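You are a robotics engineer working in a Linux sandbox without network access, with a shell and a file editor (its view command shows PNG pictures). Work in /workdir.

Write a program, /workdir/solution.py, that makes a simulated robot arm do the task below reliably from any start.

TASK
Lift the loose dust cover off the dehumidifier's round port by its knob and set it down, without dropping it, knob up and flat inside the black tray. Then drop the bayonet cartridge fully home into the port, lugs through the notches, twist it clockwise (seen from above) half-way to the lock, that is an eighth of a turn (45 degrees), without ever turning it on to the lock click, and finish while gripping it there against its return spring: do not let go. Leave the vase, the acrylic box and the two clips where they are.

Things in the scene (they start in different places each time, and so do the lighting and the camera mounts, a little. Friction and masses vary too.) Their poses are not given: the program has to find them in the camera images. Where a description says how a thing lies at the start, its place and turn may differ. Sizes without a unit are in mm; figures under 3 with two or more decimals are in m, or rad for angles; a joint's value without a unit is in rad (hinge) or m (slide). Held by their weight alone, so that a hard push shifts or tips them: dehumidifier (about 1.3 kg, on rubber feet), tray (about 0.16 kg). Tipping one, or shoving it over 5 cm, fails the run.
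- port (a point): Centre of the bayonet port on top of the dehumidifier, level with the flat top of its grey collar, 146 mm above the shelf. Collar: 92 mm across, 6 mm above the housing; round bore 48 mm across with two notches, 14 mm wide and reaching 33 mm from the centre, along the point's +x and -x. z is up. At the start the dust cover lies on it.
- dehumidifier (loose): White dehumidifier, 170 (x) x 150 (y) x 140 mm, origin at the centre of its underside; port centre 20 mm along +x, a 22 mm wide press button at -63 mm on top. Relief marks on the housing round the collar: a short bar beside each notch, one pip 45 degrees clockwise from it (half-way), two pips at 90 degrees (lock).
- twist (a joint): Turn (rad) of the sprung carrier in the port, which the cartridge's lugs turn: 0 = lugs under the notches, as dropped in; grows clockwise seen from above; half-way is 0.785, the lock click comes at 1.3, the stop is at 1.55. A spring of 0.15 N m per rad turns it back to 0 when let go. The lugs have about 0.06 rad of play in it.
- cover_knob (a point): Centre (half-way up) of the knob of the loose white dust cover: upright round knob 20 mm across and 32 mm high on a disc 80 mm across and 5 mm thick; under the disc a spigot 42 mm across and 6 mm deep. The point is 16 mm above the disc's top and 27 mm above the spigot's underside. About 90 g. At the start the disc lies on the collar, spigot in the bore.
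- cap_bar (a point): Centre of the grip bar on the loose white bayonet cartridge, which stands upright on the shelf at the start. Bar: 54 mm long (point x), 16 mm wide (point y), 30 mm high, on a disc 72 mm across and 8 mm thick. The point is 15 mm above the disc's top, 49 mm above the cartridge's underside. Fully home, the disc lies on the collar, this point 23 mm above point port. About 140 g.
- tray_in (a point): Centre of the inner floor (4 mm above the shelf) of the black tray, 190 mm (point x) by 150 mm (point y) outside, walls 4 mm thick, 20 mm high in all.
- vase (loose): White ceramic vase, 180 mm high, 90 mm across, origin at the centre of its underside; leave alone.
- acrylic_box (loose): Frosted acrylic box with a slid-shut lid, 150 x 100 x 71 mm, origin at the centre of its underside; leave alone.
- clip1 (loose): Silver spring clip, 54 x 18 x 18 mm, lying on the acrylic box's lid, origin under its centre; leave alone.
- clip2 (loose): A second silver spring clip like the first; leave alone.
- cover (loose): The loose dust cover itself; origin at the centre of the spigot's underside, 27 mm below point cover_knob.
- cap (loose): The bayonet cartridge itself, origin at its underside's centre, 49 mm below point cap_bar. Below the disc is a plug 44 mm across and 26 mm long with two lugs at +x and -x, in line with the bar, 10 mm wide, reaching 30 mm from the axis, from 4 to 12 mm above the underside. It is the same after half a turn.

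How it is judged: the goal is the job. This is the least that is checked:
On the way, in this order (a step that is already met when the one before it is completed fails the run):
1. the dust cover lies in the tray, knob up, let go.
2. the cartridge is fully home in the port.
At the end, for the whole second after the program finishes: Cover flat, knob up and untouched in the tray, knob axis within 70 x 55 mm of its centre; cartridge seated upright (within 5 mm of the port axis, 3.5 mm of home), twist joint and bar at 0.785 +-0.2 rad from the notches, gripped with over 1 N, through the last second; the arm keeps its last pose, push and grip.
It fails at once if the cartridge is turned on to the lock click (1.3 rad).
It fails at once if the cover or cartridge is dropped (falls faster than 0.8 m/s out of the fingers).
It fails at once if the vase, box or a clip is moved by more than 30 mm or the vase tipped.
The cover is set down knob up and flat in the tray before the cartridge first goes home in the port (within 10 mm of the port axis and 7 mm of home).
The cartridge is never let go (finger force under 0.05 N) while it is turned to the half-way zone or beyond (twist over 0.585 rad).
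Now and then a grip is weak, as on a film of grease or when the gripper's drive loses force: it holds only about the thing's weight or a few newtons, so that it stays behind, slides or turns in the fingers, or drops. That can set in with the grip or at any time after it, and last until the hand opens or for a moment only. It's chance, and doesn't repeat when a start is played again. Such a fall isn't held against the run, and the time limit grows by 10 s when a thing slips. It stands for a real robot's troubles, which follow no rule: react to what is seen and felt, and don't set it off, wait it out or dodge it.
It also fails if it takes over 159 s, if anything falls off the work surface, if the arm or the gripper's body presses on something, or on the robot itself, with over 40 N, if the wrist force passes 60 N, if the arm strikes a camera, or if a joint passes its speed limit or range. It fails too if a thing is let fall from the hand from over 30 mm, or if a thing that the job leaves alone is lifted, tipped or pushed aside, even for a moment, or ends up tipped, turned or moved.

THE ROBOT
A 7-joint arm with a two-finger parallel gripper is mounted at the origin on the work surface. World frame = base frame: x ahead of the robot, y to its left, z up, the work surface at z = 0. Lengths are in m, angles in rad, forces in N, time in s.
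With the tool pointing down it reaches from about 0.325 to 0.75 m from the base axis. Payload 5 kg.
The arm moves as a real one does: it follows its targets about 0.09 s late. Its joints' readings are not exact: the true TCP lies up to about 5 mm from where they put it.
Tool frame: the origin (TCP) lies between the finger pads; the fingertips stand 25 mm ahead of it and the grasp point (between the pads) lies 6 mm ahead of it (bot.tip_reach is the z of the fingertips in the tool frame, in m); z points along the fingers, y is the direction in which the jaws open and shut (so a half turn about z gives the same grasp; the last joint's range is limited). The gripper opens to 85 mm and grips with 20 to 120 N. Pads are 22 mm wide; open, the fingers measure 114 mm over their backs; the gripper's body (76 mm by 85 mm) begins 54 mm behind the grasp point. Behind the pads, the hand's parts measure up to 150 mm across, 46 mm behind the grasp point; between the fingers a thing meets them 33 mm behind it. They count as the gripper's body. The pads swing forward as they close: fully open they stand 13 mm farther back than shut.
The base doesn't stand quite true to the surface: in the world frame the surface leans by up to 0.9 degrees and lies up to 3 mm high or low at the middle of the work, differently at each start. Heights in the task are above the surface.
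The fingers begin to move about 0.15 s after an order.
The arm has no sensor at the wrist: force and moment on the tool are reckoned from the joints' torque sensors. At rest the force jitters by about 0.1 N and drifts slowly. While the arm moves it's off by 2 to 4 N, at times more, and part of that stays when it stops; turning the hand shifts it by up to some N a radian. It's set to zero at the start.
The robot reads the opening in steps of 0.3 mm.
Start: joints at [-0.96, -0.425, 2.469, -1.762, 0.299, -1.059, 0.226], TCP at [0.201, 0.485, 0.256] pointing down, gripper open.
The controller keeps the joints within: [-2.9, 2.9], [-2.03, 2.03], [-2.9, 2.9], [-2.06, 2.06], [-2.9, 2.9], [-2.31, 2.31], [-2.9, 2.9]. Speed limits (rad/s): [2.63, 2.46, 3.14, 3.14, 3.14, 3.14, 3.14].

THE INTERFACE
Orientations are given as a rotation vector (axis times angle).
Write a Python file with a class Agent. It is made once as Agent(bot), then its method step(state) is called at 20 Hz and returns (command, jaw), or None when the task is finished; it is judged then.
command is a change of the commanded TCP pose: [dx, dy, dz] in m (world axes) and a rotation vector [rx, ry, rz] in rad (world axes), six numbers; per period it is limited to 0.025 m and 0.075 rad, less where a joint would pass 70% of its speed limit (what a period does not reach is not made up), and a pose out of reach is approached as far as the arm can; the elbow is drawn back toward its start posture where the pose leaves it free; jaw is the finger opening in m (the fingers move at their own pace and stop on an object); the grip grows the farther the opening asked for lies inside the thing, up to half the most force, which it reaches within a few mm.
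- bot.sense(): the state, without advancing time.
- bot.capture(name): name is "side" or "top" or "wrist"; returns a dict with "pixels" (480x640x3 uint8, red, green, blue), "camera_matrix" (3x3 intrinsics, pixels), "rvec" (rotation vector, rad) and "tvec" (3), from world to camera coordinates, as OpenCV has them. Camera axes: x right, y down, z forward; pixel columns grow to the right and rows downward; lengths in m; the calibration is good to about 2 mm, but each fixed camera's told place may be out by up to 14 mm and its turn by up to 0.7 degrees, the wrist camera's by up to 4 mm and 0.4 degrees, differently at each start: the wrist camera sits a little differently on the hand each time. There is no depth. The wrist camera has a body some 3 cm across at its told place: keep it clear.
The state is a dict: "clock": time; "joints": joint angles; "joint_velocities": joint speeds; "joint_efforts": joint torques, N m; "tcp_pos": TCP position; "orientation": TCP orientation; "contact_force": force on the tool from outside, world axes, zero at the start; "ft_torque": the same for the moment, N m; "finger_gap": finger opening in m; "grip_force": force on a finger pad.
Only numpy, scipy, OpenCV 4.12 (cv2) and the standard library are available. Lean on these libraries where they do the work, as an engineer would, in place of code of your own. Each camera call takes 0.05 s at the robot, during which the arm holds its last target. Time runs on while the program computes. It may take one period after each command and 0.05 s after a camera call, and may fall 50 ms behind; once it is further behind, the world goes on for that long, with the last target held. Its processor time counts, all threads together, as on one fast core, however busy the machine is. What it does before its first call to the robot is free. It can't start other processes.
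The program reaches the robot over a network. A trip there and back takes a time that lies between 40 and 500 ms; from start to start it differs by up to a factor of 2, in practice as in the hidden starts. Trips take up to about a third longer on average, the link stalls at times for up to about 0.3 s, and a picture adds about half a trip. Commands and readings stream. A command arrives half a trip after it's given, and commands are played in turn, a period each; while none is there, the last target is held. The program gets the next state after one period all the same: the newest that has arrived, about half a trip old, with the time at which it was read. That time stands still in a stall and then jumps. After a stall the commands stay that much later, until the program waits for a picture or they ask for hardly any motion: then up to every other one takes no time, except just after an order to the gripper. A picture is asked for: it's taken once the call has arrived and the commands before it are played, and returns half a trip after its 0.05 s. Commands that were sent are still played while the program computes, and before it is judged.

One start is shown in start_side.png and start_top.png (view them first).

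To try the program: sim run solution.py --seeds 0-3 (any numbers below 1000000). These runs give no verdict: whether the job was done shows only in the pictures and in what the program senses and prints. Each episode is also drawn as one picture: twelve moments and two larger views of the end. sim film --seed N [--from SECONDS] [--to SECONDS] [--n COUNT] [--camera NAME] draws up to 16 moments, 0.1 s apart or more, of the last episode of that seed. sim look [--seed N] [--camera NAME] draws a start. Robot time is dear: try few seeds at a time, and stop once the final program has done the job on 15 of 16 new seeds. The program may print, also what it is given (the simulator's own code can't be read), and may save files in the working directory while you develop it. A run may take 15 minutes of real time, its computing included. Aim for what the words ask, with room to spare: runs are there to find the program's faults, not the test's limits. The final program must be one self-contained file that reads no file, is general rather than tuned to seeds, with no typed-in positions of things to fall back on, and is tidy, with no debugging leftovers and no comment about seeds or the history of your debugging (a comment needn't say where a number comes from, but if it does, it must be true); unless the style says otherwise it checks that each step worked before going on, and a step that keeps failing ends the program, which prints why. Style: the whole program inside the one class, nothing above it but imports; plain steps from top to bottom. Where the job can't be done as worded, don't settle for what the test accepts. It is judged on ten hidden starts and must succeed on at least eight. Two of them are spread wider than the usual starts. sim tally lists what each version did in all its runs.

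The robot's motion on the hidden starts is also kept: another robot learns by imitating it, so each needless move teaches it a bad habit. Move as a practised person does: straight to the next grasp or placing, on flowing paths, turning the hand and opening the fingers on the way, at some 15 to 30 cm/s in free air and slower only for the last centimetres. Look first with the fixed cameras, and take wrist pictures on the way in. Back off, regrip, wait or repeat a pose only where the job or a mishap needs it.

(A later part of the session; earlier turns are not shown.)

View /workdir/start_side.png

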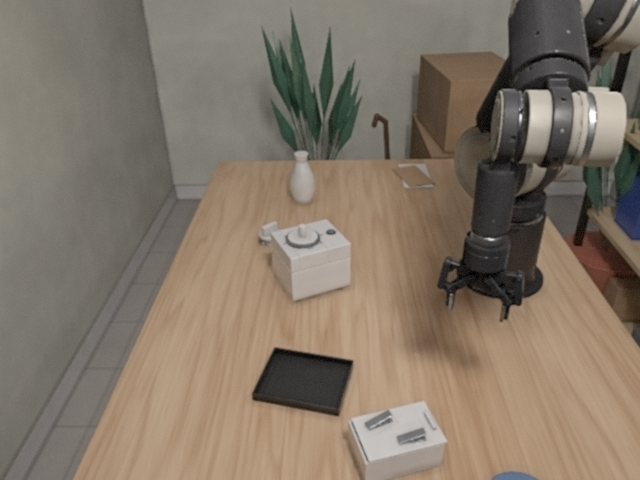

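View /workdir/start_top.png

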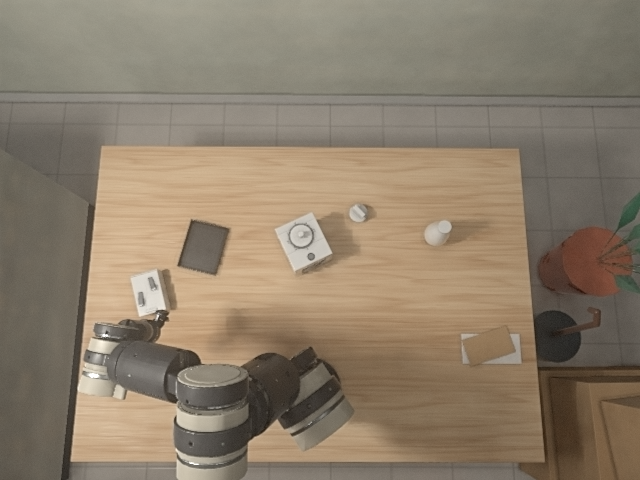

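```bash
cd /workdir; cat > t_bar.py <<'E'
from util import *
from solution import *
a=Agent.__new__(Agent)
for f in sorted(glob.glob('data/r_*'))[4:]:
    D=load(f[7:-4])
    for H in [x for x in D['fits'] if x[0]=='fit_held' and np.hypot(*x[4][0,:2])<.037]:
        r,st=[(r,st) for n,r,st in D['shots'] if abs(st['clock']-H[1])<.3][0]
        v=a.view_of(r); v.rot,v.eye=H[2:4]; p=H[6]
        hx,hy=(.027,.008) if st['finger_gap']<.03 else (.008,.027)
        E=a.outline([[hx,-hy,.03],[hx,hy,.03]],0,.0005)
        g=a.search(v,E,np.array([p+[x,0,0,0] for x in np.arange(-12,13)*.0005]))
        b,q=a.fit(v,E,g,(3,2),free=(0,))
        print(f[-11:-4],'hold',p[:3]*1000,'q %.2f  bar dx %.1f q %.2f'%(H[7],1000*(b[0]-p[0]),q),hx)
im=np.full((900,1800,3),255,np.uint8)
for i,f in enumerate(sorted(glob.glob('data/r_*'))[-6:]):
    P=np.array([s['tcp_pos'] for s,_,_ in load(f[7:-4])['log']]); ox,oy=i%3*600,i//3*450
    for p in P:
        cv2.circle(im,(int(ox+300-p[1]*580),int(oy+440-p[2]*580)),1,(0,0,200),-1); cv2.circle(im,(int(ox+300-p[1]*580),int(oy+400-p[0]*500)),1,(200,0,0),-1)
cv2.imwrite('m2.png',im)
E
python3 t_bar.py; python3 show.py locate,fit_held 4482355 3608264 8195698
```

View /workdir/m.png

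View /workdir/m2.png

```text
2711041 hold [  0.31  -0.26 -32.51] q 0.89  bar dx -0.0 q 0.84 0.027
3266081 hold [  0.26  -0.19 -31.02] q 0.90  bar dx -0.2 q 0.66 0.027
3605647 hold [ -0.38  -0.21 -33.08] q 0.88  bar dx -0.3 q 1.00 0.027
7086493 hold [  1.4   -0.47 -33.25] q 0.81  bar dx 0.7 q 1.00 0.027
9613985 hold [  0.39  -0.28 -32.31] q 0.89  bar dx -0.0 q 0.88 0.027
0453706 hold [  0.3   -0.22 -30.66] q 0.91  bar dx -0.9 q 0.72 0.027
3816021 hold [ -0.42  -0.23 -33.12] q 0.88  bar dx -0.3 q 1.00 0.027
2863074 hold [  1.5   -0.51 -33.22] q 0.84  bar dx 0.7 q 1.00 0.027
3778059 hold [  0.2   -0.19 -31.14] q 0.90  bar dx -1.0 q 0.62 0.027
0722500 hold [ -0.94  -0.3  -33.69] q 0.92  bar dx -2.5 q 0.75 0.027
9235750 hold [ -1.02  -0.33 -35.28] q 0.85  bar dx 0.3 q 1.00 0.027
5756137 hold [  0.15  -0.31 -33.64] q 0.90  bar dx -0.5 q 1.00 0.027
9339632 hold [ 11.41   0.47 -33.17] q 0.29  bar dx 5.4 q 1.00 0.027
6705208 hold [  0.42  -0.47 -36.02] q 0.78  bar dx -0.7 q 0.84 0.027
8258261 hold [ -1.1    3.09 -38.34] q 0.83  bar dx -1.2 q 0.39 0.008
8863702 hold [ -1.1   -1.46 -35.31] q 0.82  bar dx -0.3 q 0.88 0.027
1934241 hold [ -0.94   1.45 -43.87] q 0.67  bar dx -0.7 q 0.41 0.027
7023604 hold [ -7.09  -0.74 -54.08] q 0.48  bar dx 0.2 q 0.81 0.027
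3608264 hold [  5.1   -0.19 -35.48] q 0.80  bar dx -1.8 q 0.84 0.027
4482355 hold [  4.96  -0.29 -33.52] q 0.91  bar dx -1.2 q 0.81 0.027
2237117 hold [ -3.02  -0.2  -32.29] q 0.88  bar dx 0.9 q 0.97 0.027
4557272 hold [ -0.15  -0.22 -35.94] q 0.85  bar dx 0.4 q 1.00 0.027
5743502 hold [  2.34   0.22 -25.99] q 0.89  bar dx 1.4 q 0.54 0.008
7667868 hold [ -0.55  -0.56 -35.5 ] q 0.79  bar dx -1.4 q 0.94 0.027
8195698 hold [  3.54  -0.91 -32.19] q 0.94  bar dx -0.5 q 1.00 0.008
8449433 hold [ -0.75  -0.21 -32.81] q 0.96  bar dx 0.2 q 1.00 0.027
3257410 hold [ -0.79  -0.27 -36.47] q 0.79  bar dx -0.5 q 0.97 0.027
9408961 hold [  0.25  -0.16 -33.81] q 0.92  bar dx 0.2 q 1.00 0.027
2831773 hold [ -1.52  -0.28 -34.55] q 0.85  bar dx -2.3 q 1.00 0.027
3505408 hold [ -0.28  -0.52 -34.8 ] q 0.73  bar dx -2.3 q 0.84 0.027
2437985 hold [  0.67  -0.29 -35.77] q 0.91  bar dx 0.2 q 0.88 0.027
```

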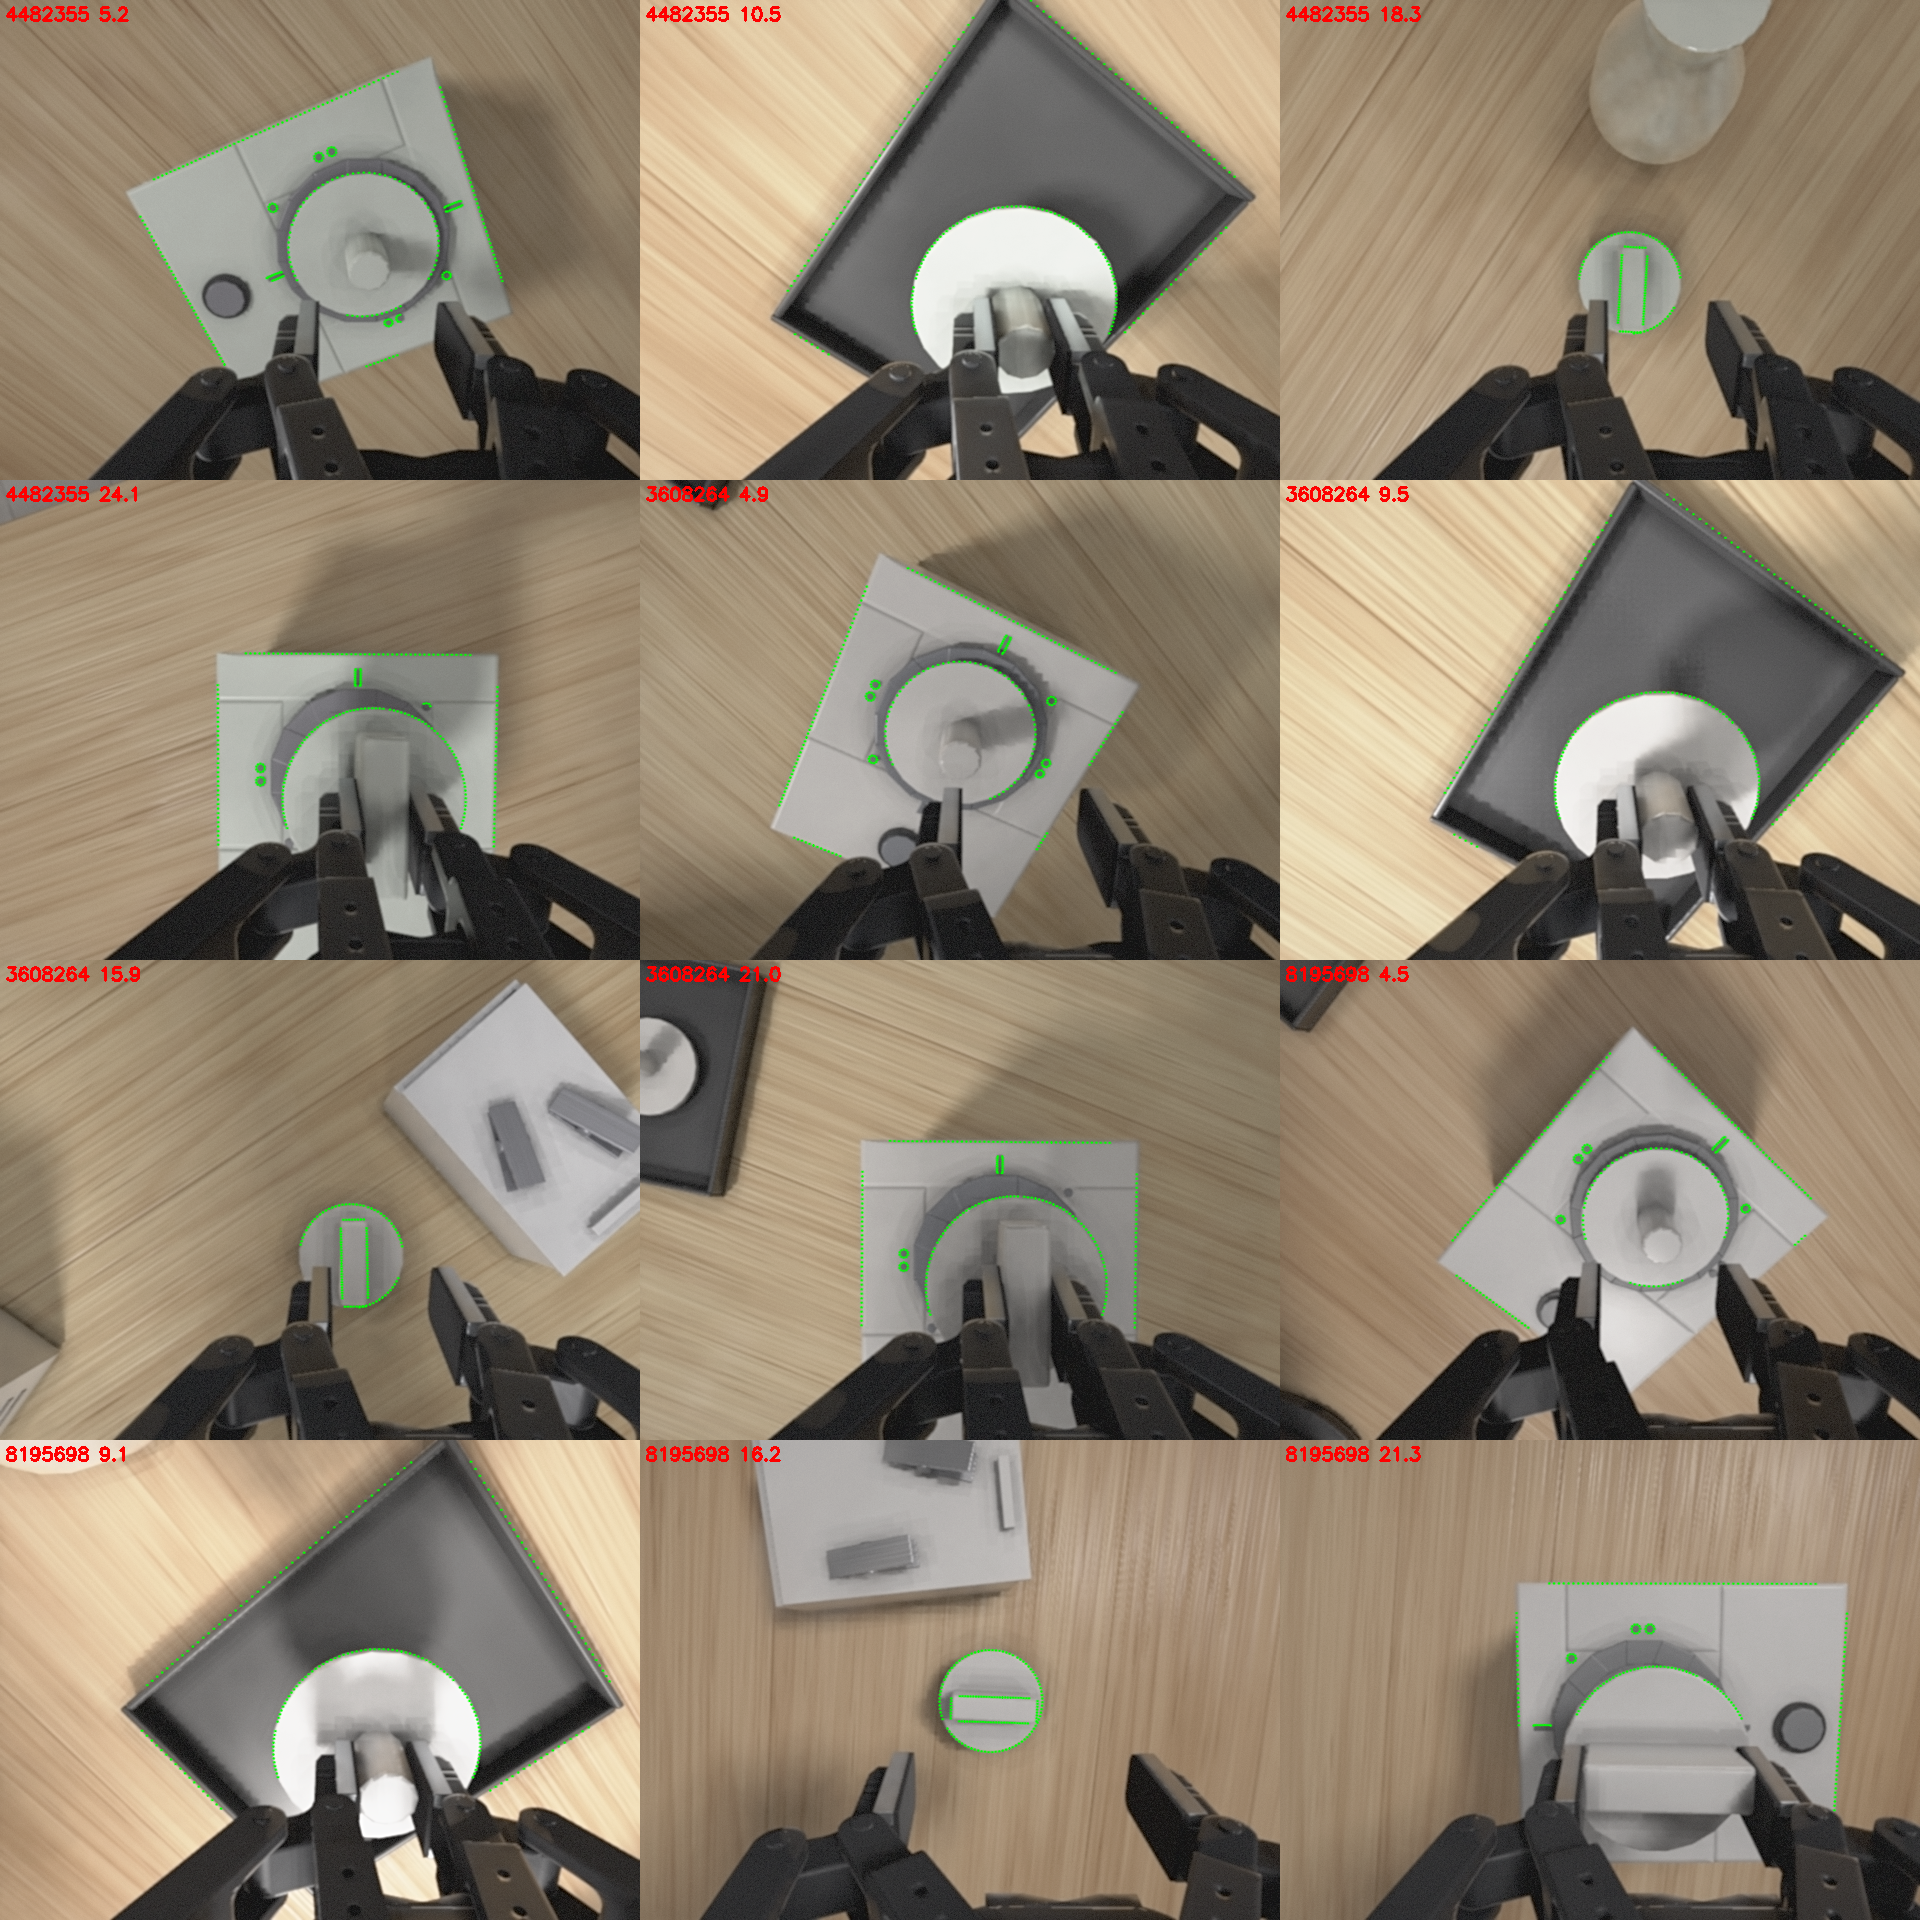

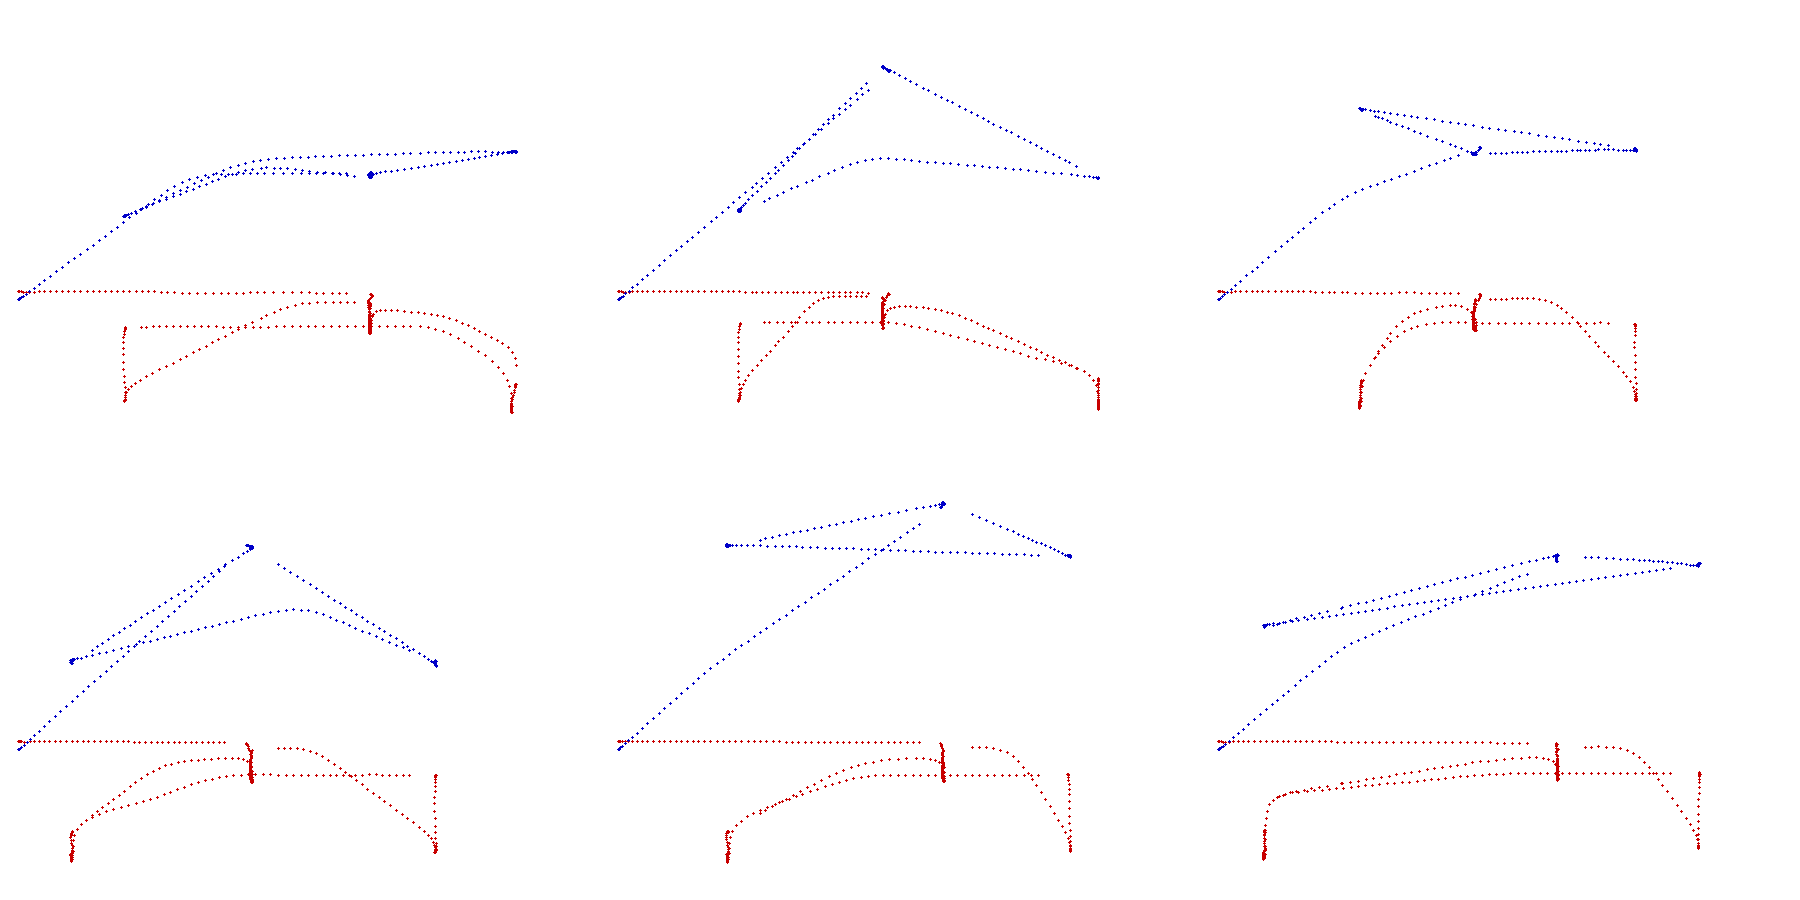

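```bash
cd /workdir; python3 - <<'E'
s=open('solution.py').read()
def rep(a,b,n=1):
    global s
    assert s.count(a)==n,(s.count(a),a); s=s.replace(a,b)
def block(a,b,new):
    global s
    i=s.index(a); k=s.index(b,i); s=s[:i]+new+s[k:]
rep("TRIES = 4","TRIES = 5")
block("    def move_cover_to_tray(","    def twist_cartridge(",'''    def move_cover_to_tray(self):
        cover = self.cover
        view = self.first_view or (yield from self.look_for(cover, self.cover_grip()))
        self.first_view = None
        if not self.locate(view, cover, self.cartridge):
            return "the cover was not seen lying knob up"
        if np.all(abs(self.relative(cover.pose, self.tray)[:2]) < [0.095, 0.075]):
            self.fit_tray(view)
            if np.all(abs(self.relative(cover.pose, self.tray)) < [0.049, 0.029, cover.depth + 0.006]):
                return None
        if not (yield from self.grasp(cover, self.cover_grip())):
            return "the grip on the cover did not take"

        yaw = self.grip.end_yaw
        if not (yield from self.travel(self.hand_pose(self.tray_spot(), yaw) + 0.05 * self.UP, rise=0.04)):
            return "the cover slipped out of the fingers"
        view = yield from self.look()
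        if not self.still_held():
            return "the cover slipped out of the fingers"
        sure = all([self.fit_tray(view), self.fit_held(view)])

        resting = self.tray_spot()
        touched = yield from self.lower(resting, yaw, 0.005 if sure else 0.025, -0.006 if sure else -0.012)
        if self.held is None:
            return "the cover slipped out of the fingers"
        settled = sure and touched and self.height_over(resting) < 0.005
        yield from self.release(resting)
        return None if settled else "the cover was not felt to settle flat on the tray's floor"

    def seat_cartridge(self):
        cartridge = self.cartridge
        view = yield from self.look_for(cartridge, self.cartridge_grip())
        if not self.locate(view, cartridge, self.cover):
            return "the cartridge was not seen standing upright"
        if not (yield from self.grasp(cartridge, self.cartridge_grip())):
            return "the grip on the cartridge did not take"
        if self.seated():
            return None

        above = self.hand_pose(self.port, self.insertion_yaw()) + (self.HEADROOM + cartridge.depth) * self.UP
        if not (yield from self.travel(above, rise=0.02)):
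            return "the cartridge slipped out of the fingers"
        view = yield from self.look()
        if not self.still_held():
            return "the cartridge slipped out of the fingers"
        port, quality = self.fit_housing(view, self.port)
        if quality < 0.35:
            raise RuntimeError("the port was not recognised under the cartridge")
        self.port = port
        if not self.fit_held(view) or not 0.002 < self.tip_room() < 0.021:
            yield from self.put_back()
            return "the cartridge had shifted in the fingers"

        home = self.port + [0, 0, cartridge.thickness, 0]
        plug = cartridge.depth - cartridge.thickness
        touched = yield from self.lower(home, self.insertion_yaw(), plug + 0.002, 0.0012)
        if self.held is None:
            return "the cartridge slipped out of the fingers"
        if touched and self.height_over(home) > 0.004:
            yield from self.move([self.pose + (above[2] - self.pose[2]) * self.UP], speed=0.1)
            self.jaw = cartridge.width - self.SQUEEZE
            yield from self.make_up()
            yield from self.put_back()
            return "the cartridge caught on the way into the port"
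        self.jaw = cartridge.width + 0.0008     # lets it drop the last millimetre
        yield from self.pause(0.2)
        return None

''')
rep("self.port, self.view = port, view","self.port, self.first_view = port, view")
rep("""        self.jaw = cartridge.width + 0.015
        yield from self.pause(0.5)
        return trouble""","""        yield from self.reopen(cartridge, untwisted)
        return trouble""")
rep("""            yield from self.move([*arc[-2::-1], untwisted], speed=speed)
            yield from self.pause(0.3)""","""            yield from self.move([*arc[-2::-1], untwisted], speed=speed)
            yield from self.pause(0.2)""")
block("        height = max(self.port[2] + 0.05","    def grasp(",'''        height = max(self.port[2] + 0.05 + min(0.7 * thing.doubt * (thing.doubt > 0.03), 0.11), thing.pose[2] + 0.1)
        rise = np.clip(height - self.pose[2], 0, 0.06)
        yield from self.travel(self.over(thing.pose, height - thing.pose[2], grip.yaw, grip.lean), rise)
        return (yield from self.look())

''')
rep("""        turned_by = min(""","""        if self.clearance(goal, grip.width) < 0:
            raise RuntimeError(f"there is no room for the hand at the {thing.name}")
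        turned_by = min(""")
block("        if (yield from self.close(thing, 0 if","    def close(",'''        for _ in range(2):
            if (yield from self.close(thing, 0 if thing is self.cartridge and self.seated() else 0.002)):
                return True
            yield from self.reopen(thing, goal)
        self.held, thing.doubt = None, 0.02
        return False

    def reopen(self, thing, pose):
        self.jaw = thing.width + 0.015
        yield from self.pause(0.4)
        yield from self.move([pose], speed=0.05)

''')
rep("""        if self.state["grip_force"] > 0.15:
""","""        if self.state["grip_force"] > 0.15 or self.state["finger_gap"] > self.jaw + 0.0008:
""")
rep("Whether the held thing still presses on the pads; if not, note where it was lost.","Whether the held thing is still between the pads; if not, open and note where it was lost.")
rep("""        self.jaw = self.held.width - self.held.light
""","")
rep("""            wanted = lead""","""            if self.pose[2] < entry + 0.018:
                self.jaw = self.held.width - self.held.light
            wanted = lead""")
rep("seconds=1.5","seconds=2.0")
rep("""    def locate(self, thing, other):
        \"\"\"Find a free-standing thing in the last picture, wherever near its old place it may stand.\"\"\"
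        view, self.view = self.view, None
""","""    def locate(self, view, thing, other):
        \"\"\"Find a free-standing thing within its doubt of its old place, on the surface, the housing or the port.\"\"\"
""")
rep("""        if quality < 0.3 or abs(tray[2] - self.tray[2]) > 0.012:
            raise RuntimeError("the tray was not recognised under the cover")
        self.tray = tray
""","""        found = quality > 0.4 and abs(tray[2] - self.tray[2]) < 0.012
        if found:
            self.tray = tray
        return found
""")
rep("The tray's pose from its outline, told by colour because its rounded rim shines.","Refine the tray's pose from its outline, told by colour because its rounded rim shines.")
rep("""        disc = disc[(disc[:, 0] > 0.016) | (disc[:, 0] > -0.012) & (thing.width < 0.03)]
""","""        x, y = disc.T[:2]
        disc = disc[x > -0.012 if thing.width < 0.03 else (x > 0.012) | (abs(y) < 0.015)]    # clear of the fingers
""")
rep("for x in np.arange(-10, 11) * 0.001 for z in np.arange(-22, 10) * 0.001]","for dx in np.arange(-10, 11) * 0.001 for dz in np.arange(-22, 10) * 0.001]")
rep("[start + [x, 0, z, 0]","[start + [dx, 0, dz, 0]")
rep("""(0.095, 0.075), 0.02)]
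""","""(0.095, 0.075), 0.02)]
        if self.held is self.cover:
            blocks.append((self.cartridge.pose, (0.036, 0.036), 0.064))
""")
rep("np.arange(-12, 13) * 0.025","np.arange(-14, 15) * 0.025")
open('solution.py','w').write(s)
E
cat > t_h.py <<'E'
from util import *
from solution import *
a=Agent.__new__(Agent)
for n in ('5743502','8195698'):
    D=load(n); H=[x for x in D['fits'] if x[0]=='fit_held'][-1]
    r=[r for n,r,st in D['shots'] if abs(st['clock']-H[1])<.3][0]
    v=a.view_of(r); v.rot,v.eye=H[2:4]; a.from_hand=lambda v:v
    a.held=SimpleNamespace(radius=.0357,thickness=.008,width=.054); a.hold=np.array([H[6][0],0,-.03,0])
    print(a.fit_held(v),H[6]*1000,a.hold*1000)
    print([(round(s['clock'],1),round(s['contact_force'][2])) for s,_,_ in D['log'][-75:-25:3]])
E
python3 t_h.py; cat solution.py
```

```text
True [  2.34   0.22 -25.99   0.  ] [  1.75   0.13 -28.47   0.  ]
[(25.7, -1), (25.9, -1), (26.0, -1), (26.2, 0), (26.3, -1), (26.5, -1), (26.6, -1), (26.8, -1), (26.9, -1), (27.1, -1), (27.2, -1), (27.4, -1), (27.5, 2), (27.7, 2), (27.8, 0), (28.0, 21), (28.1, 16)]
True [  3.54  -0.91 -32.19   0.  ] [  3.72  -0.38 -29.83   0.  ]
[(22.8, 0), (22.9, 0), (23.1, 1), (23.2, 1), (23.4, 0), (23.6, 0), (23.7, 0), (23.9, 0), (24.0, 1), (24.1, 0), (24.3, 13), (24.4, 15), (24.6, 15), (24.8, 12), (24.9, -2), (25.1, 0), (25.2, 7)]
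from types import SimpleNamespace

import cv2
import numpy as np
from scipy.ndimage import uniform_filter1d
from scipy.optimize import least_squares
from scipy.spatial import ConvexHull
from scipy.spatial.transform import Rotation


class Agent:
    """Moves the dust cover to the tray, seats the cartridge and holds it half-way to the lock.

    A thing's pose is [x, y, z, yaw] of the top of its disc, the port's that of the top of the
    collar, the tray's that of its inner floor. The hand frame has its origin at the TCP, x toward
    the wrist camera and z up. The hand's pose is [x, y, z, yaw, lean]: it points down, but leans
    about the jaws' axis where the arm could not otherwise reach, and keeps that lean from the grip
    to the release, so that a held thing stays level.
    """

    PERIOD = 0.05
    TRIES = 5
    WORK_AREA = (0.22, 0.88, -0.72, 0.72)
    PORT_HEIGHT = 0.146
    TWIST = 0.81            # an eighth of a turn and a little for the play of the lugs
    FLOAT = 0.0009          # within the lugs' axial play: keeps the disc from binding on the collar
    TIP_GAP = 0.009         # between the fingertips and the disc of a held thing
    HEADROOM = 0.025        # under whatever hangs lowest from the travelling hand
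    SQUEEZE = 0.0018        # how far inside a thing the jaws are ordered for a firm grip
    TOUCH_FORCE = 5.0
    JOINT_LIMITS = np.array([2.9, 2.03, 2.9, 2.06, 2.9, 2.31, 2.9])
    WRIST_TO_TCP = 0.348
    INNER_REACH = 0.475     # closer to the base, a low wrist folds the elbow to its limit
    OUTER_REACH = 0.735
    RIGHT_REACH = ((0.44, 0.03), 0.375)     # circle outside which the first joint runs out of range
    UP = np.array([0, 0, 1, 0, 0])

    # ------------------------------------------------------------------ the job

    def __init__(self, bot):
        self.bot = bot
        self.steps = self.job()
        self.strained = False

    def step(self, state):
        self.state = state
        self.strained |= bool(np.any(np.abs(state["joints"]) > self.JOINT_LIMITS - 0.01))
        try:
            return next(self.steps, None)
        except RuntimeError as reason:
            print("Stopped:", reason)
            return None

    def job(self):
        self.survey()
        self.calibrate_wrist_camera()
        yield from self.find_port()
        yield from self.until_done(self.move_cover_to_tray)
        yield from self.until_done(self.seat_cartridge)
        yield from self.until_done(self.twist_cartridge)
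        print("Done: the cover is in the tray and the cartridge is held half-way to the lock.")

    def until_done(self, step):
        """Run a step, which returns what went wrong or None, until it works."""
        for _ in range(self.TRIES):
            trouble = yield from step()
            if trouble is None:
                return
            print(f"{self.state['clock']:.1f} s: {trouble}")
        raise RuntimeError(f"{step.__name__} failed {self.TRIES} times; the last time, {trouble}")

    def survey(self):
        """Find everything roughly in the top picture, each find being blanked out for the next."""
        view = self.view_of(self.bot.capture("top"))
        red, grey = view.smooth[..., 0].copy(), view.smooth.mean(2)
        warmth = (red - view.smooth[..., 2]) / (grey + 1)
        red, grey, warmth = (a / np.median(self.plan_view(view, a, 0, self.WORK_AREA, 0.01))
                             for a in (red, grey, warmth))
        pale = np.clip((0.95 - warmth) / 0.3, 0, 1) * np.clip((grey - 0.45) / 0.2, 0, 1)
        white = np.clip((0.8 - warmth) / 0.4, 0, 1) * np.clip((grey - 0.55) / 0.25, 0, 1)
        black = np.clip((1.0 - warmth) / 0.3, 0, 1) * np.clip((0.85 - red) / 0.25, 0, 1)
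        kernel = np.ones((9, 9), np.uint8)
        marks = cv2.morphologyEx(grey, cv2.MORPH_BLACKHAT, kernel) * cv2.morphologyEx(white, cv2.MORPH_CLOSE, kernel)

        self.port = self.match(view, marks, self.PORT_HEIGHT, "port", lambda x, y: abs(np.hypot(x, y) - 0.043) - 0.004)
        button = np.array([[x - 0.083, y, -0.004] for x in (-0.006, 0, 0.006) for y in (-0.006, 0, 0.006)])
        turns = self.turns(self.port, np.radians(np.arange(-180, 180)))
        self.port = turns[self.sample(marks, self.project(view, self.placed(button, turns))).mean(1).argmax()]
        self.blank(view, (white, pale, black), self.housing(), (0.089, 0.079), (0, 0.14))

        yaws = np.radians(np.arange(-90, 90, 10))
        self.tray = self.match(view, black, 0.015, "tray", lambda x, y: np.maximum(abs(x) - 0.095, abs(y) - 0.075), yaws)
        self.tray[2] = 0.004
        self.blank(view, (white, pale), self.tray, (0.095, 0.075), (0, 0.02))
        self.box = self.match(view, white, 0.05, "box", lambda x, y: np.maximum(abs(x) - 0.075, abs(y) - 0.052), yaws)
        self.blank(view, (white, pale), self.box, (0.08, 0.055), (0, 0.071))
        cartridge = self.match(view, (white + pale) / 2, 0.034, "cartridge", lambda x, y: np.hypot(x, y) - 0.036)
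        self.blank(view, (white, pale), cartridge, (0.04, 0.04), (0.034,))
        self.vase = self.match(view, (white + pale) / 2, 0.085, "vase", lambda x, y: np.hypot(x, y) - 0.048)

        x, y = cartridge[:2]
        slope_x, slope_y = np.gradient(self.plan_view(view, grey, 0.05, (x - 0.02, x + 0.02, y - 0.02, y + 0.02), 0.002))
        cartridge[3] = np.angle(np.sum((slope_x + 1j * slope_y) ** 2)) / 2 + np.pi / 2
        self.cover = SimpleNamespace(name="cover", pose=self.port + [0, 0, 0.005, 0], doubt=0.0,
                                     radius=0.0395, thickness=0.005, depth=0.011, width=0.020, light=0.00035)
        self.cartridge = SimpleNamespace(name="cartridge", pose=cartridge, doubt=0.03,
                                         radius=0.0357, thickness=0.008, depth=0.034, width=0.016, light=0.00023)

    def calibrate_wrist_camera(self):
        """Find how the camera sits on the hand from the inner edges of the open finger pads."""
        asked = self.bot.sense()["clock"]
        told = self.view_of(self.bot.capture("wrist"))
        self.state = self.bot.sense()
        self.delay = np.clip((self.state["clock"] - asked) / 1.6, 0.1, 0.6) + 0.12
        self.pose = np.r_[self.state["tcp_pos"], self.sensed_yaw(), 0]
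        self.jaw, self.held = self.state["finger_gap"], None
        axes = self.sensed_axes().as_matrix()
        self.mount = SimpleNamespace(rot=told.rot @ axes, eye=(told.eye - self.pose[:3]) @ axes)
        y, z = self.jaw / 2, -self.tip_reach(self.jaw)
        pads = np.vstack([self.outline([[-0.011, y, z + 0.026], [-0.011, y, z], [0.011, y, z]], -1, 0.001),
                          self.outline([[0.011, -y, z], [-0.011, -y, z], [-0.011, -y, z + 0.026]], -1, 0.001)])
        view = self.from_hand(told)
        offsets = np.vstack([self.shifts(np.array([0, 0, k * 0.001, 0]), 0.005, 0.001) for k in range(-5, 6)])
        offset, quality = self.fit(view, pads, self.search(view, pads, offsets), (4, 3, 2))
        if quality < 0.6 or np.linalg.norm(offset[:3]) > 0.009:
            raise RuntimeError("the finger pads were not recognised in the wrist picture")
        self.mount.shift = -offset[:3]
        self.mount.eye += self.mount.shift

    def find_port(self):
        """Look at the port on the way in to the cover, and correct the whole survey by it."""
        self.jaw = self.cover.width + 0.022
        grip = self.cover_grip()
        yield from self.travel(self.over(self.port, 0.105, grip.yaw, grip.lean), rise=0.0)
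        view = yield from self.look()
        collar = self.rim(view, self.port, 0.0465, 0.006, -1, 48)
        port = self.search(view, collar, self.shifts(self.port, 0.046))
        port, quality = self.fit_housing(view, port)
        if quality < 0.4:
            raise RuntimeError("the port was not recognised in the wrist picture")
        for pose in (self.cover.pose, self.cartridge.pose, self.tray, self.box, self.vase):
            pose[:3] += port[:3] - self.port[:3]
        self.port, self.first_view = port, view

    def move_cover_to_tray(self):
        cover = self.cover
        view = self.first_view or (yield from self.look_for(cover, self.cover_grip()))
        self.first_view = None
        if not self.locate(view, cover, self.cartridge):
            return "the cover was not seen lying knob up"
        if np.all(abs(self.relative(cover.pose, self.tray)[:2]) < [0.095, 0.075]):
            self.fit_tray(view)
            if np.all(abs(self.relative(cover.pose, self.tray)) < [0.049, 0.029, cover.depth + 0.006]):
                return None
        if not (yield from self.grasp(cover, self.cover_grip())):
            return "the grip on the cover did not take"

        yaw = self.grip.end_yaw
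        if not (yield from self.travel(self.hand_pose(self.tray_spot(), yaw) + 0.05 * self.UP, rise=0.04)):
            return "the cover slipped out of the fingers"
        view = yield from self.look()
        if not self.still_held():
            return "the cover slipped out of the fingers"
        sure = all([self.fit_tray(view), self.fit_held(view)])

        resting = self.tray_spot()
        touched = yield from self.lower(resting, yaw, 0.005 if sure else 0.025, -0.006 if sure else -0.012)
        if self.held is None:
            return "the cover slipped out of the fingers"
        settled = sure and touched and self.height_over(resting) < 0.005
        yield from self.release(resting)
        return None if settled else "the cover was not felt to settle flat on the tray's floor"

    def seat_cartridge(self):
        cartridge = self.cartridge
        view = yield from self.look_for(cartridge, self.cartridge_grip())
        if not self.locate(view, cartridge, self.cover):
            return "the cartridge was not seen standing upright"
        if not (yield from self.grasp(cartridge, self.cartridge_grip())):
            return "the grip on the cartridge did not take"
        if self.seated():
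            return None

        above = self.hand_pose(self.port, self.insertion_yaw()) + (self.HEADROOM + cartridge.depth) * self.UP
        if not (yield from self.travel(above, rise=0.02)):
            return "the cartridge slipped out of the fingers"
        view = yield from self.look()
        if not self.still_held():
            return "the cartridge slipped out of the fingers"
        port, quality = self.fit_housing(view, self.port)
        if quality < 0.35:
            raise RuntimeError("the port was not recognised under the cartridge")
        self.port = port
        if not self.fit_held(view) or not 0.002 < self.tip_room() < 0.021:
            yield from self.put_back()
            return "the cartridge had shifted in the fingers"

        home = self.port + [0, 0, cartridge.thickness, 0]
        plug = cartridge.depth - cartridge.thickness
        touched = yield from self.lower(home, self.insertion_yaw(), plug + 0.002, 0.0012)
        if self.held is None:
            return "the cartridge slipped out of the fingers"
        if touched and self.height_over(home) > 0.004:
            yield from self.move([self.pose + (above[2] - self.pose[2]) * self.UP], speed=0.1)
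            self.jaw = cartridge.width - self.SQUEEZE
            yield from self.make_up()
            yield from self.put_back()
            return "the cartridge caught on the way into the port"
        self.jaw = cartridge.width + 0.0008     # lets it drop the last millimetre
        yield from self.pause(0.2)
        return None

    def twist_cartridge(self):
        cartridge, untwisted = self.cartridge, self.pose.copy()
        axis = self.placed(self.hold[None, :3], untwisted)[0] + [0, 0, self.FLOAT]
        arc = [self.hand_pose(axis, untwisted[3] - a) for a in np.linspace(0, self.TWIST, 7)[1:]]
        speed = 0.18 / (1 + 5 * abs(untwisted[4]))     # a leaning hand swings the whole arm round
        trouble = "the grip on the seated cartridge did not take"
        if (yield from self.close(cartridge)):
            yield from self.move(arc, speed=speed)
            view = yield from self.wrist_picture()
            port, quality = self.fit_housing(view, self.port)
            twist = self.wrap(port[3] - self.sensed_yaw() - self.hold[3], np.pi)
            if not self.firmly_held():
                trouble = "the grip gave way against the spring"
            elif quality < 0.3 or abs(twist - self.TWIST) > 0.1:
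                trouble = "the cartridge was not seen to stand half-way to the lock"
            else:
                return None
            yield from self.move([*arc[-2::-1], untwisted], speed=speed)
            yield from self.pause(0.2)
        yield from self.reopen(cartridge, untwisted)
        return trouble

    # ------------------------------------------------------------------ handling things

    def look_for(self, thing, grip):
        """Bring the open hand over a thing, higher the less its place is known, and take a picture."""
        self.jaw = grip.width + 0.02
        height = max(self.port[2] + 0.05 + min(0.7 * thing.doubt * (thing.doubt > 0.03), 0.11), thing.pose[2] + 0.1)
        rise = np.clip(height - self.pose[2], 0, 0.06)
        yield from self.travel(self.over(thing.pose, height - thing.pose[2], grip.yaw, grip.lean), rise)
        return (yield from self.look())

    def grasp(self, thing, grip):
        self.grip, thing.width, self.jaw = grip, grip.width, grip.width + 0.02
        self.hold = np.array([-0.015 * grip.lean, 0, -self.tip_reach(grip.width) - self.TIP_GAP, thing.pose[3] - grip.yaw])
        goal = self.hand_pose(thing.pose, grip.yaw)
        if self.clearance(goal, grip.width) < 0:
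            raise RuntimeError(f"there is no room for the hand at the {thing.name}")
        turned_by = min(max(goal[2] + 0.045, self.safe_height(goal, 0)), self.pose[2])
        yield from self.move([goal + (turned_by - goal[2]) * self.UP, goal], last=(0.012, 0.07))
        for _ in range(2):
            if (yield from self.close(thing, 0 if thing is self.cartridge and self.seated() else 0.002)):
                return True
            yield from self.reopen(thing, goal)
        self.held, thing.doubt = None, 0.02
        return False

    def reopen(self, thing, pose):
        self.jaw = thing.width + 0.015
        yield from self.pause(0.4)
        yield from self.move([pose], speed=0.05)

    def close(self, thing, rise=0.0):
        """Close the jaws. The pads swing down as they shut, so slow them near the thing and rise a little."""
        self.held, goal = thing, thing.width - self.SQUEEZE
< truncated lines 272-495 >
...+ rise)
            hull = ConvexHull(np.vstack([np.column_stack([range(60), heights]), [[0, -1], [59, -1]]])).vertices
            arch = np.sort(hull[hull < 60])
            line[:, 2] = np.interp(range(60), arch, heights[arch])
            corners.update(arch)
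        for pose in self.trajectory([*line[sorted(corners)], goal]):
            before = self.pose
            yield from self.send(pose)
            if self.held and not self.still_held():
                for fraction in (0.8, 0.6, 0.4, 0.2):
                    yield from self.send(self.pose + fraction * (pose - before))
                return False
        return True

    def trajectory(self, waypoints, speed=0.28, last=(0.0, 0.0)):
        """One pose a period through the waypoints, with rounded corners and bounded acceleration.

        `last` is a (length, speed) for a slower final stretch; a radian counts as 0.2 m.
        """
        scale = np.array([1, 1, 1, 0.2, 0.2])
        nodes = np.array([self.pose, *waypoints]) * scale
        nodes = nodes[np.r_[np.linalg.norm(np.diff(nodes, axis=0), axis=1) > 0.003, True] | (np.arange(len(nodes)) == 0)]
        t = np.linspace(0, 1, 40)[:, None]
        curve = [nodes[:1]]
        for before, corner, after in zip(nodes, nodes[1:], nodes[2:]):
            p, q = (corner + (n - corner) * 0.05 / max(0.1, np.linalg.norm(n - corner)) for n in (before, after))
            curve.append((1 - t) ** 2 * p + 2 * t * (1 - t) * corner + t ** 2 * q)
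        curve = np.vstack(curve + [nodes[-1:]])
        along = np.r_[0, np.cumsum(np.linalg.norm(np.diff(curve, axis=0), axis=1))]
        if along[-1] < 1e-4:
            return []
        s, ds = np.linspace(0, along[-1], 10 + int(along[-1] / 0.002), retstep=True)
        path = np.column_stack([np.interp(s, along, c) for c in curve.T])
        bend = np.linalg.norm(np.gradient(np.gradient(path, ds, axis=0), ds, axis=0), axis=1)
        limit = np.minimum(np.where(s[-1] - s < last[0], last[1], speed), np.sqrt(1.2 / (bend + 1e-6)))
        limit[[0, -1]] = 0
        v = np.sqrt((limit ** 2 + 2 * 0.7 * abs(s[:, None] - s)).min(1))
        time = np.r_[0, np.cumsum(2 * ds / (v[1:] + v[:-1]))]
        ticks = np.arange(-1, time[-1] / self.PERIOD + 3) * self.PERIOD
        poses = np.column_stack([np.interp(ticks, time, c) for c in path.T]) / scale
        return uniform_filter1d(poses, 5, axis=0, mode="nearest")

    # ------------------------------------------------------------------ measuring in wrist pictures

    def look(self):
        """Take a wrist picture on arrival, and make sure that the hand is where it was sent."""
        view = yield from self.wrist_picture()
        if np.linalg.norm(self.shortfall() * [1, 1, 1, 0.3, 0.3, 0.1]) > (0.0045 if self.strained else 0.012):
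            yield from self.make_up()
        return view

    def wrist_picture(self):
        yield from self.pause(0.05)
        view = self.view_of(self.bot.capture("wrist"))
        self.state = self.bot.sense()
        view.eye += view.rot.T @ self.mount.rot @ self.mount.shift
        return view

    def locate(self, view, thing, other):
        """Find a free-standing thing within its doubt of its old place, on the surface, the housing or the port."""
        poses = self.shifts(thing.pose, thing.doubt)
        on_housing = self.obstacles(poses)[0][0] == 0
        poses[:, 2] = self.port[2] + thing.depth - np.where(on_housing, 0.003, self.PORT_HEIGHT)
        poses = poses[np.linalg.norm(poses[:, :2] - other.pose[:2], axis=1) > 0.05]
        poses = np.vstack([poses, self.shifts(self.port + [0, 0, thing.thickness, 0], 0.004)])
        poses[:, 3] = 0
        guess = self.search(view, self.rim(view, np.r_[thing.pose[:3], 0], thing.radius, thing.thickness, 0, 40), poses)
        disc = self.unhidden(view, self.rim(view, guess, thing.radius, thing.thickness), guess)
        pose, quality = self.fit(view, disc, guess, (6, 3, 2), free=(0, 1, 2))
        found = quality > 0.5 and abs(pose[2] - guess[2]) < 0.014
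        if found and thing is self.cartridge:
            bar = self.rectangle(-0.027, 0.027, 0.008, 0.03, 0, 0.002)
            pose = self.search(view, bar, self.turns(pose, np.radians(np.arange(0, 180, 2))))
            pose, quality = self.fit(view, bar, pose, (3, 2), free=(3,))
            found = quality > 0.25
        if found:
            thing.pose = pose
        else:
            thing.doubt = min(0.24, 0.06 + 1.5 * thing.doubt)
        return found

    def fit_housing(self, view, guess):
        """The port's pose from the outline of the housing's top and the relief marks on it."""
        edges = [self.rectangle(-0.105, 0.065, 0.075, -0.006, 0, 0.003)]
        for side in (1, -1):
            edges.append(self.rectangle(side * 0.0525 - 0.0045, side * 0.0525 + 0.0045, 0.0015, -0.0052, -1, 0.0012))
            for x, y in ((0.0036, -0.052), (-0.0036, -0.052), (0.0368, -0.0368)):
                edges.append(self.rim(view, guess, 0.0023, 0, -1, 10) + [side * x, side * y, -0.0052, 0, 0, 0, 0])
        return self.fit(view, self.unhidden(view, np.vstack(edges), guess), guess, (8, 4, 2))

    def fit_tray(self, view):
        """Refine the tray's pose from its outline, told by colour because its rounded rim shines."""
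        view = SimpleNamespace(**{**vars(view), "smooth": 2 * (view.smooth[..., [0, 0, 0]] - view.smooth[..., 2:])})
        edges = self.unhidden(view, self.rectangle(-0.0943, 0.0943, 0.0743, 0.016, -1, 0.004), self.tray)
        poses = np.vstack([self.shifts(self.tray + [0, 0, 0, turn], 0.021, 0.003) for turn in np.arange(-3, 4) * 0.04])
        tray, quality = self.fit(view, edges, self.search(view, edges[::2], poses, 120), (8, 4, 2))
        found = quality > 0.4 and abs(tray[2] - self.tray[2]) < 0.012
        if found:
            self.tray = tray
        return found

    def fit_held(self, view):
        """Measure where the held thing's disc sits in the hand; False if it does not hang level."""
        view, thing = self.from_hand(view), self.held
        start = np.r_[self.hold[:3], 0]
        disc = self.rim(view, start, thing.radius, thing.thickness, 0, 150)
        x, y = disc.T[:2]
        disc = disc[x > -0.012 if thing.width < 0.03 else (x > 0.012) | (abs(y) < 0.015)]    # clear of the fingers
        poses = [start + [dx, 0, dz, 0] for dx in np.arange(-10, 11) * 0.001 for dz in np.arange(-22, 10) * 0.001]
        pose, quality = self.fit(view, disc, self.search(view, disc, np.array(poses)), (4, 2), free=(0, 1, 2))
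        if quality > 0.5:
            self.hold[:3] = pose[:3]
        return quality > 0.5

    def unhidden(self, view, edges, pose):
        """The edge samples that lie in the picture and are not behind the fingers or the held thing."""
        points = self.placed(edges[:, :3], pose)
        rays = (points - view.eye) @ view.rot.T @ self.mount.rot
        x, y, _ = (self.mount.eye + rays * (-0.03 - self.mount.eye[2]) / rays[:, 2:]).T
        hidden = (x < -0.022) | (x < 0.014) & (abs(abs(y) - self.jaw / 2 - 0.01) < 0.02)
        if self.held:
            hidden |= np.hypot(x, y) < self.held.radius + 0.004
        inside = np.all(abs(self.project(view, points) - [320, 240]) < [310, 230], axis=1)
        return edges[inside & ~hidden]

    def from_hand(self, view):
        """The same picture, posed in a level frame at the TCP that turns with the hand."""
        lean = Rotation.from_euler("y", self.pose[4]).as_matrix()
        return SimpleNamespace(**{**vars(view), "rot": self.mount.rot @ lean.T, "eye": lean @ self.mount.eye})

    # ------------------------------------------------------------------ edge models
    # An edge sample is [point, direction, polarity]. The thing lies to the left of the direction;
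    # polarity is +1 if it is brighter than its surroundings, -1 if darker and 0 if either.

    @staticmethod
    def outline(corners, polarity, spacing):
        samples = []
        for a, b in zip(np.array(corners), np.array(corners[1:])):
            length = np.linalg.norm(b - a)
            samples += [[*(a + t * (b - a)), *(b - a) / length, polarity] for t in np.linspace(0.1, 0.9, int(length / spacing))]
        return np.array(samples)

    def rectangle(self, x0, x1, y, z, polarity, spacing):
        return self.outline([[x0, -y, z], [x1, -y, z], [x1, y, z], [x0, y, z], [x0, -y, z]], polarity, spacing)

    def rim(self, view, pose, radius, thickness, polarity=0, count=90):
        """A disc's silhouette: its lower edge where the side faces the camera, elsewhere its upper."""
        angles = np.linspace(0, 2 * np.pi, count, endpoint=False)
        c, s = np.cos(angles), np.sin(angles)
        eye = self.relative(view.eye, pose)
        z = -thickness * (c * eye[0] + s * eye[1] > radius)
        return np.column_stack([radius * c, radius * s, z, -s, c, 0 * c, np.full(count, polarity)])

    def contrast(self, view, image, edges, poses, offsets, span):
        """The edges' pixels and outward normals, and the step in colour at offsets along those normals."""
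        pixels = self.project(view, self.placed(edges[:, :3], poses))
        along = self.project(view, self.placed(edges[:, :3] + 1e-4 * edges[:, 3:6], poses)) - pixels
        normals = along[..., ::-1] * [-1, 1] / np.linalg.norm(along, axis=-1, keepdims=True)
        inner, outer = (self.sample(image, pixels + (offsets + k) * normals) for k in (-span, span))
        either = np.linalg.norm(inner - outer, axis=-1) / np.sqrt(3)
        return pixels, normals, np.where(edges[:, 6] == 0, either, edges[:, 6] * (inner - outer).mean(-1))

    def search(self, view, edges, poses, enough=25):
        """The pose at which the picture supports the edges best; no step in colour counts for more than `enough`."""
        steps = self.contrast(view, cv2.GaussianBlur(view.smooth, (0, 0), 1.2), edges, poses, 0, 1.5)[2]
        return poses[np.sqrt(np.clip(steps, 0, enough)).mean(1).argmax()].copy()

    def fit(self, view, edges, guess, reaches, free=(0, 1, 2, 3)):
        """Pull the edges onto the picture's, looking `reaches` pixels to each side in turn.

        Returns the pose and the share of the samples that end up on an edge.
        """
        pose, free = np.array(guess, float), list(free)
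        if len(edges) < 20:
            return pose, 0.0
        for reach in reaches:
            offsets = np.arange(-reach - 0.5, reach + 0.6, 0.5)
            pixels, normals, steps = self.contrast(view, view.smooth, edges, pose, offsets[:, None, None], 0.5)
            peak = steps[1:-1].argmax(0) + 1
            a, b, c = (steps[peak + k, np.arange(len(edges))] for k in (-1, 0, 1))
            seen = (b > 1.5) & (b >= a) & (b >= c)
            if seen.sum() < 10:
                return pose, 0.0
            found = pixels + normals * (offsets[peak] + 0.25 * (c - a) / np.maximum(2 * b - a - c, 1e-3))[:, None]

            def misfit(values):
                pose[free] = values
                misses = ((self.project(view, self.placed(edges[:, :3], pose)) - found) * normals).sum(1)[seen]
                return np.r_[misses, 10 * (pose - guess)]   # the guess settles what the edges leave open

            result = least_squares(misfit, pose[free], loss="cauchy", f_scale=reach / 4, x_scale="jac", max_nfev=15)
            pose[free] = result.x
        return pose, np.sum(abs(result.fun[:-4]) < 1.2) / len(edges)

    # ------------------------------------------------------------------ the top picture

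    @staticmethod
    def plan_view(view, image, z, area, cell):
        """The image redrawn on the level plane at height z, rows along x and columns along y."""
        x0, x1, y0, y1 = area
        rays = np.array([[0, cell, x0], [cell, 0, y0], [0, 0, z]]) - np.outer(view.eye, [0, 0, 1])
        size = (round((y1 - y0) / cell), round((x1 - x0) / cell))
        return cv2.warpPerspective(image, view.lens @ view.rot @ rays, size, flags=cv2.INTER_LINEAR | cv2.WARP_INVERSE_MAP)

    def match(self, view, image, z, name, outside, yaws=(0.0,), cell=0.003):
        """The pose at which a shape, given by the distance outside it, stands out most from its border."""
        plan = self.plan_view(view, image, z, self.WORK_AREA, cell)
        x, y = np.mgrid[-46:47, -46:47] * cell
        finds = []
        for yaw in yaws:
            distance = outside(np.cos(yaw) * x + np.sin(yaw) * y, np.cos(yaw) * y - np.sin(yaw) * x)
            shape, border = distance < 0, (distance > cell) & (distance < 4 * cell)
            kernel = np.float32(shape / shape.sum() - border / border.sum())
            _, score, _, (column, row) = cv2.minMaxLoc(cv2.filter2D(plan, -1, kernel, borderType=cv2.BORDER_REPLICATE))
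            finds.append((score, self.WORK_AREA[0] + row * cell, self.WORK_AREA[2] + column * cell, z, yaw))
        if max(finds)[0] < 0.12:
            raise RuntimeError(f"the {name} was not found in the top picture")
        return np.array(max(finds)[1:])

    def blank(self, view, images, pose, half, heights):
        corners = np.array([[i * half[0], j * half[1], z - pose[2]] for i in (-1, 1) for j in (-1, 1) for z in heights])
        hull = cv2.convexHull(np.int32(np.round(self.project(view, self.placed(corners, pose)))))
        for image in images:
            cv2.fillConvexPoly(image, hull, 0)

    # ------------------------------------------------------------------ geometry

    @staticmethod
    def view_of(shot):
        rot = Rotation.from_rotvec(np.ravel(shot["rvec"])).as_matrix()
        return SimpleNamespace(smooth=cv2.GaussianBlur(np.float32(shot["pixels"]), (0, 0), 0.8),
                               lens=np.array(shot["camera_matrix"]), rot=rot, eye=-rot.T @ np.ravel(shot["tvec"]))

    @staticmethod
    def project(view, points):
        rays = (points - view.eye) @ (view.lens @ view.rot).T
        return rays[..., :2] / rays[..., 2:]

    @staticmethod
    def sample(image, pixels):
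        return cv2.remap(image, np.float32(pixels), None, cv2.INTER_LINEAR, borderMode=cv2.BORDER_REPLICATE)

    @staticmethod
    def placed(points, poses):
        """Points given in a pose's frame, in the outer frame; for many poses, one row each."""
        c, s = np.cos(poses[..., 3:4]), np.sin(poses[..., 3:4])
        x, y, z = points.T
        return np.stack([c * x - s * y, s * x + c * y, 0 * c + z], axis=-1) + poses[..., None, :3]

    @staticmethod
    def relative(points, pose):
        c, s = np.cos(pose[3]), np.sin(pose[3])
        return (points[..., :3] - pose[:3]) @ [[c, -s, 0], [s, c, 0], [0, 0, 1]]

    @staticmethod
    def shifts(pose, reach, step=0.002):
        offsets = np.linspace(-reach, reach, min(81, 2 * round(reach / step) + 1))
        return pose + np.array([[x, y, 0, 0] for x in offsets for y in offsets])

    @staticmethod
    def turns(pose, yaws):
        return np.array([[*pose[:3], yaw] for yaw in yaws])

    @staticmethod
    def wrap(angle, period=2 * np.pi):
        return (angle + period / 2) % period - period / 2
```

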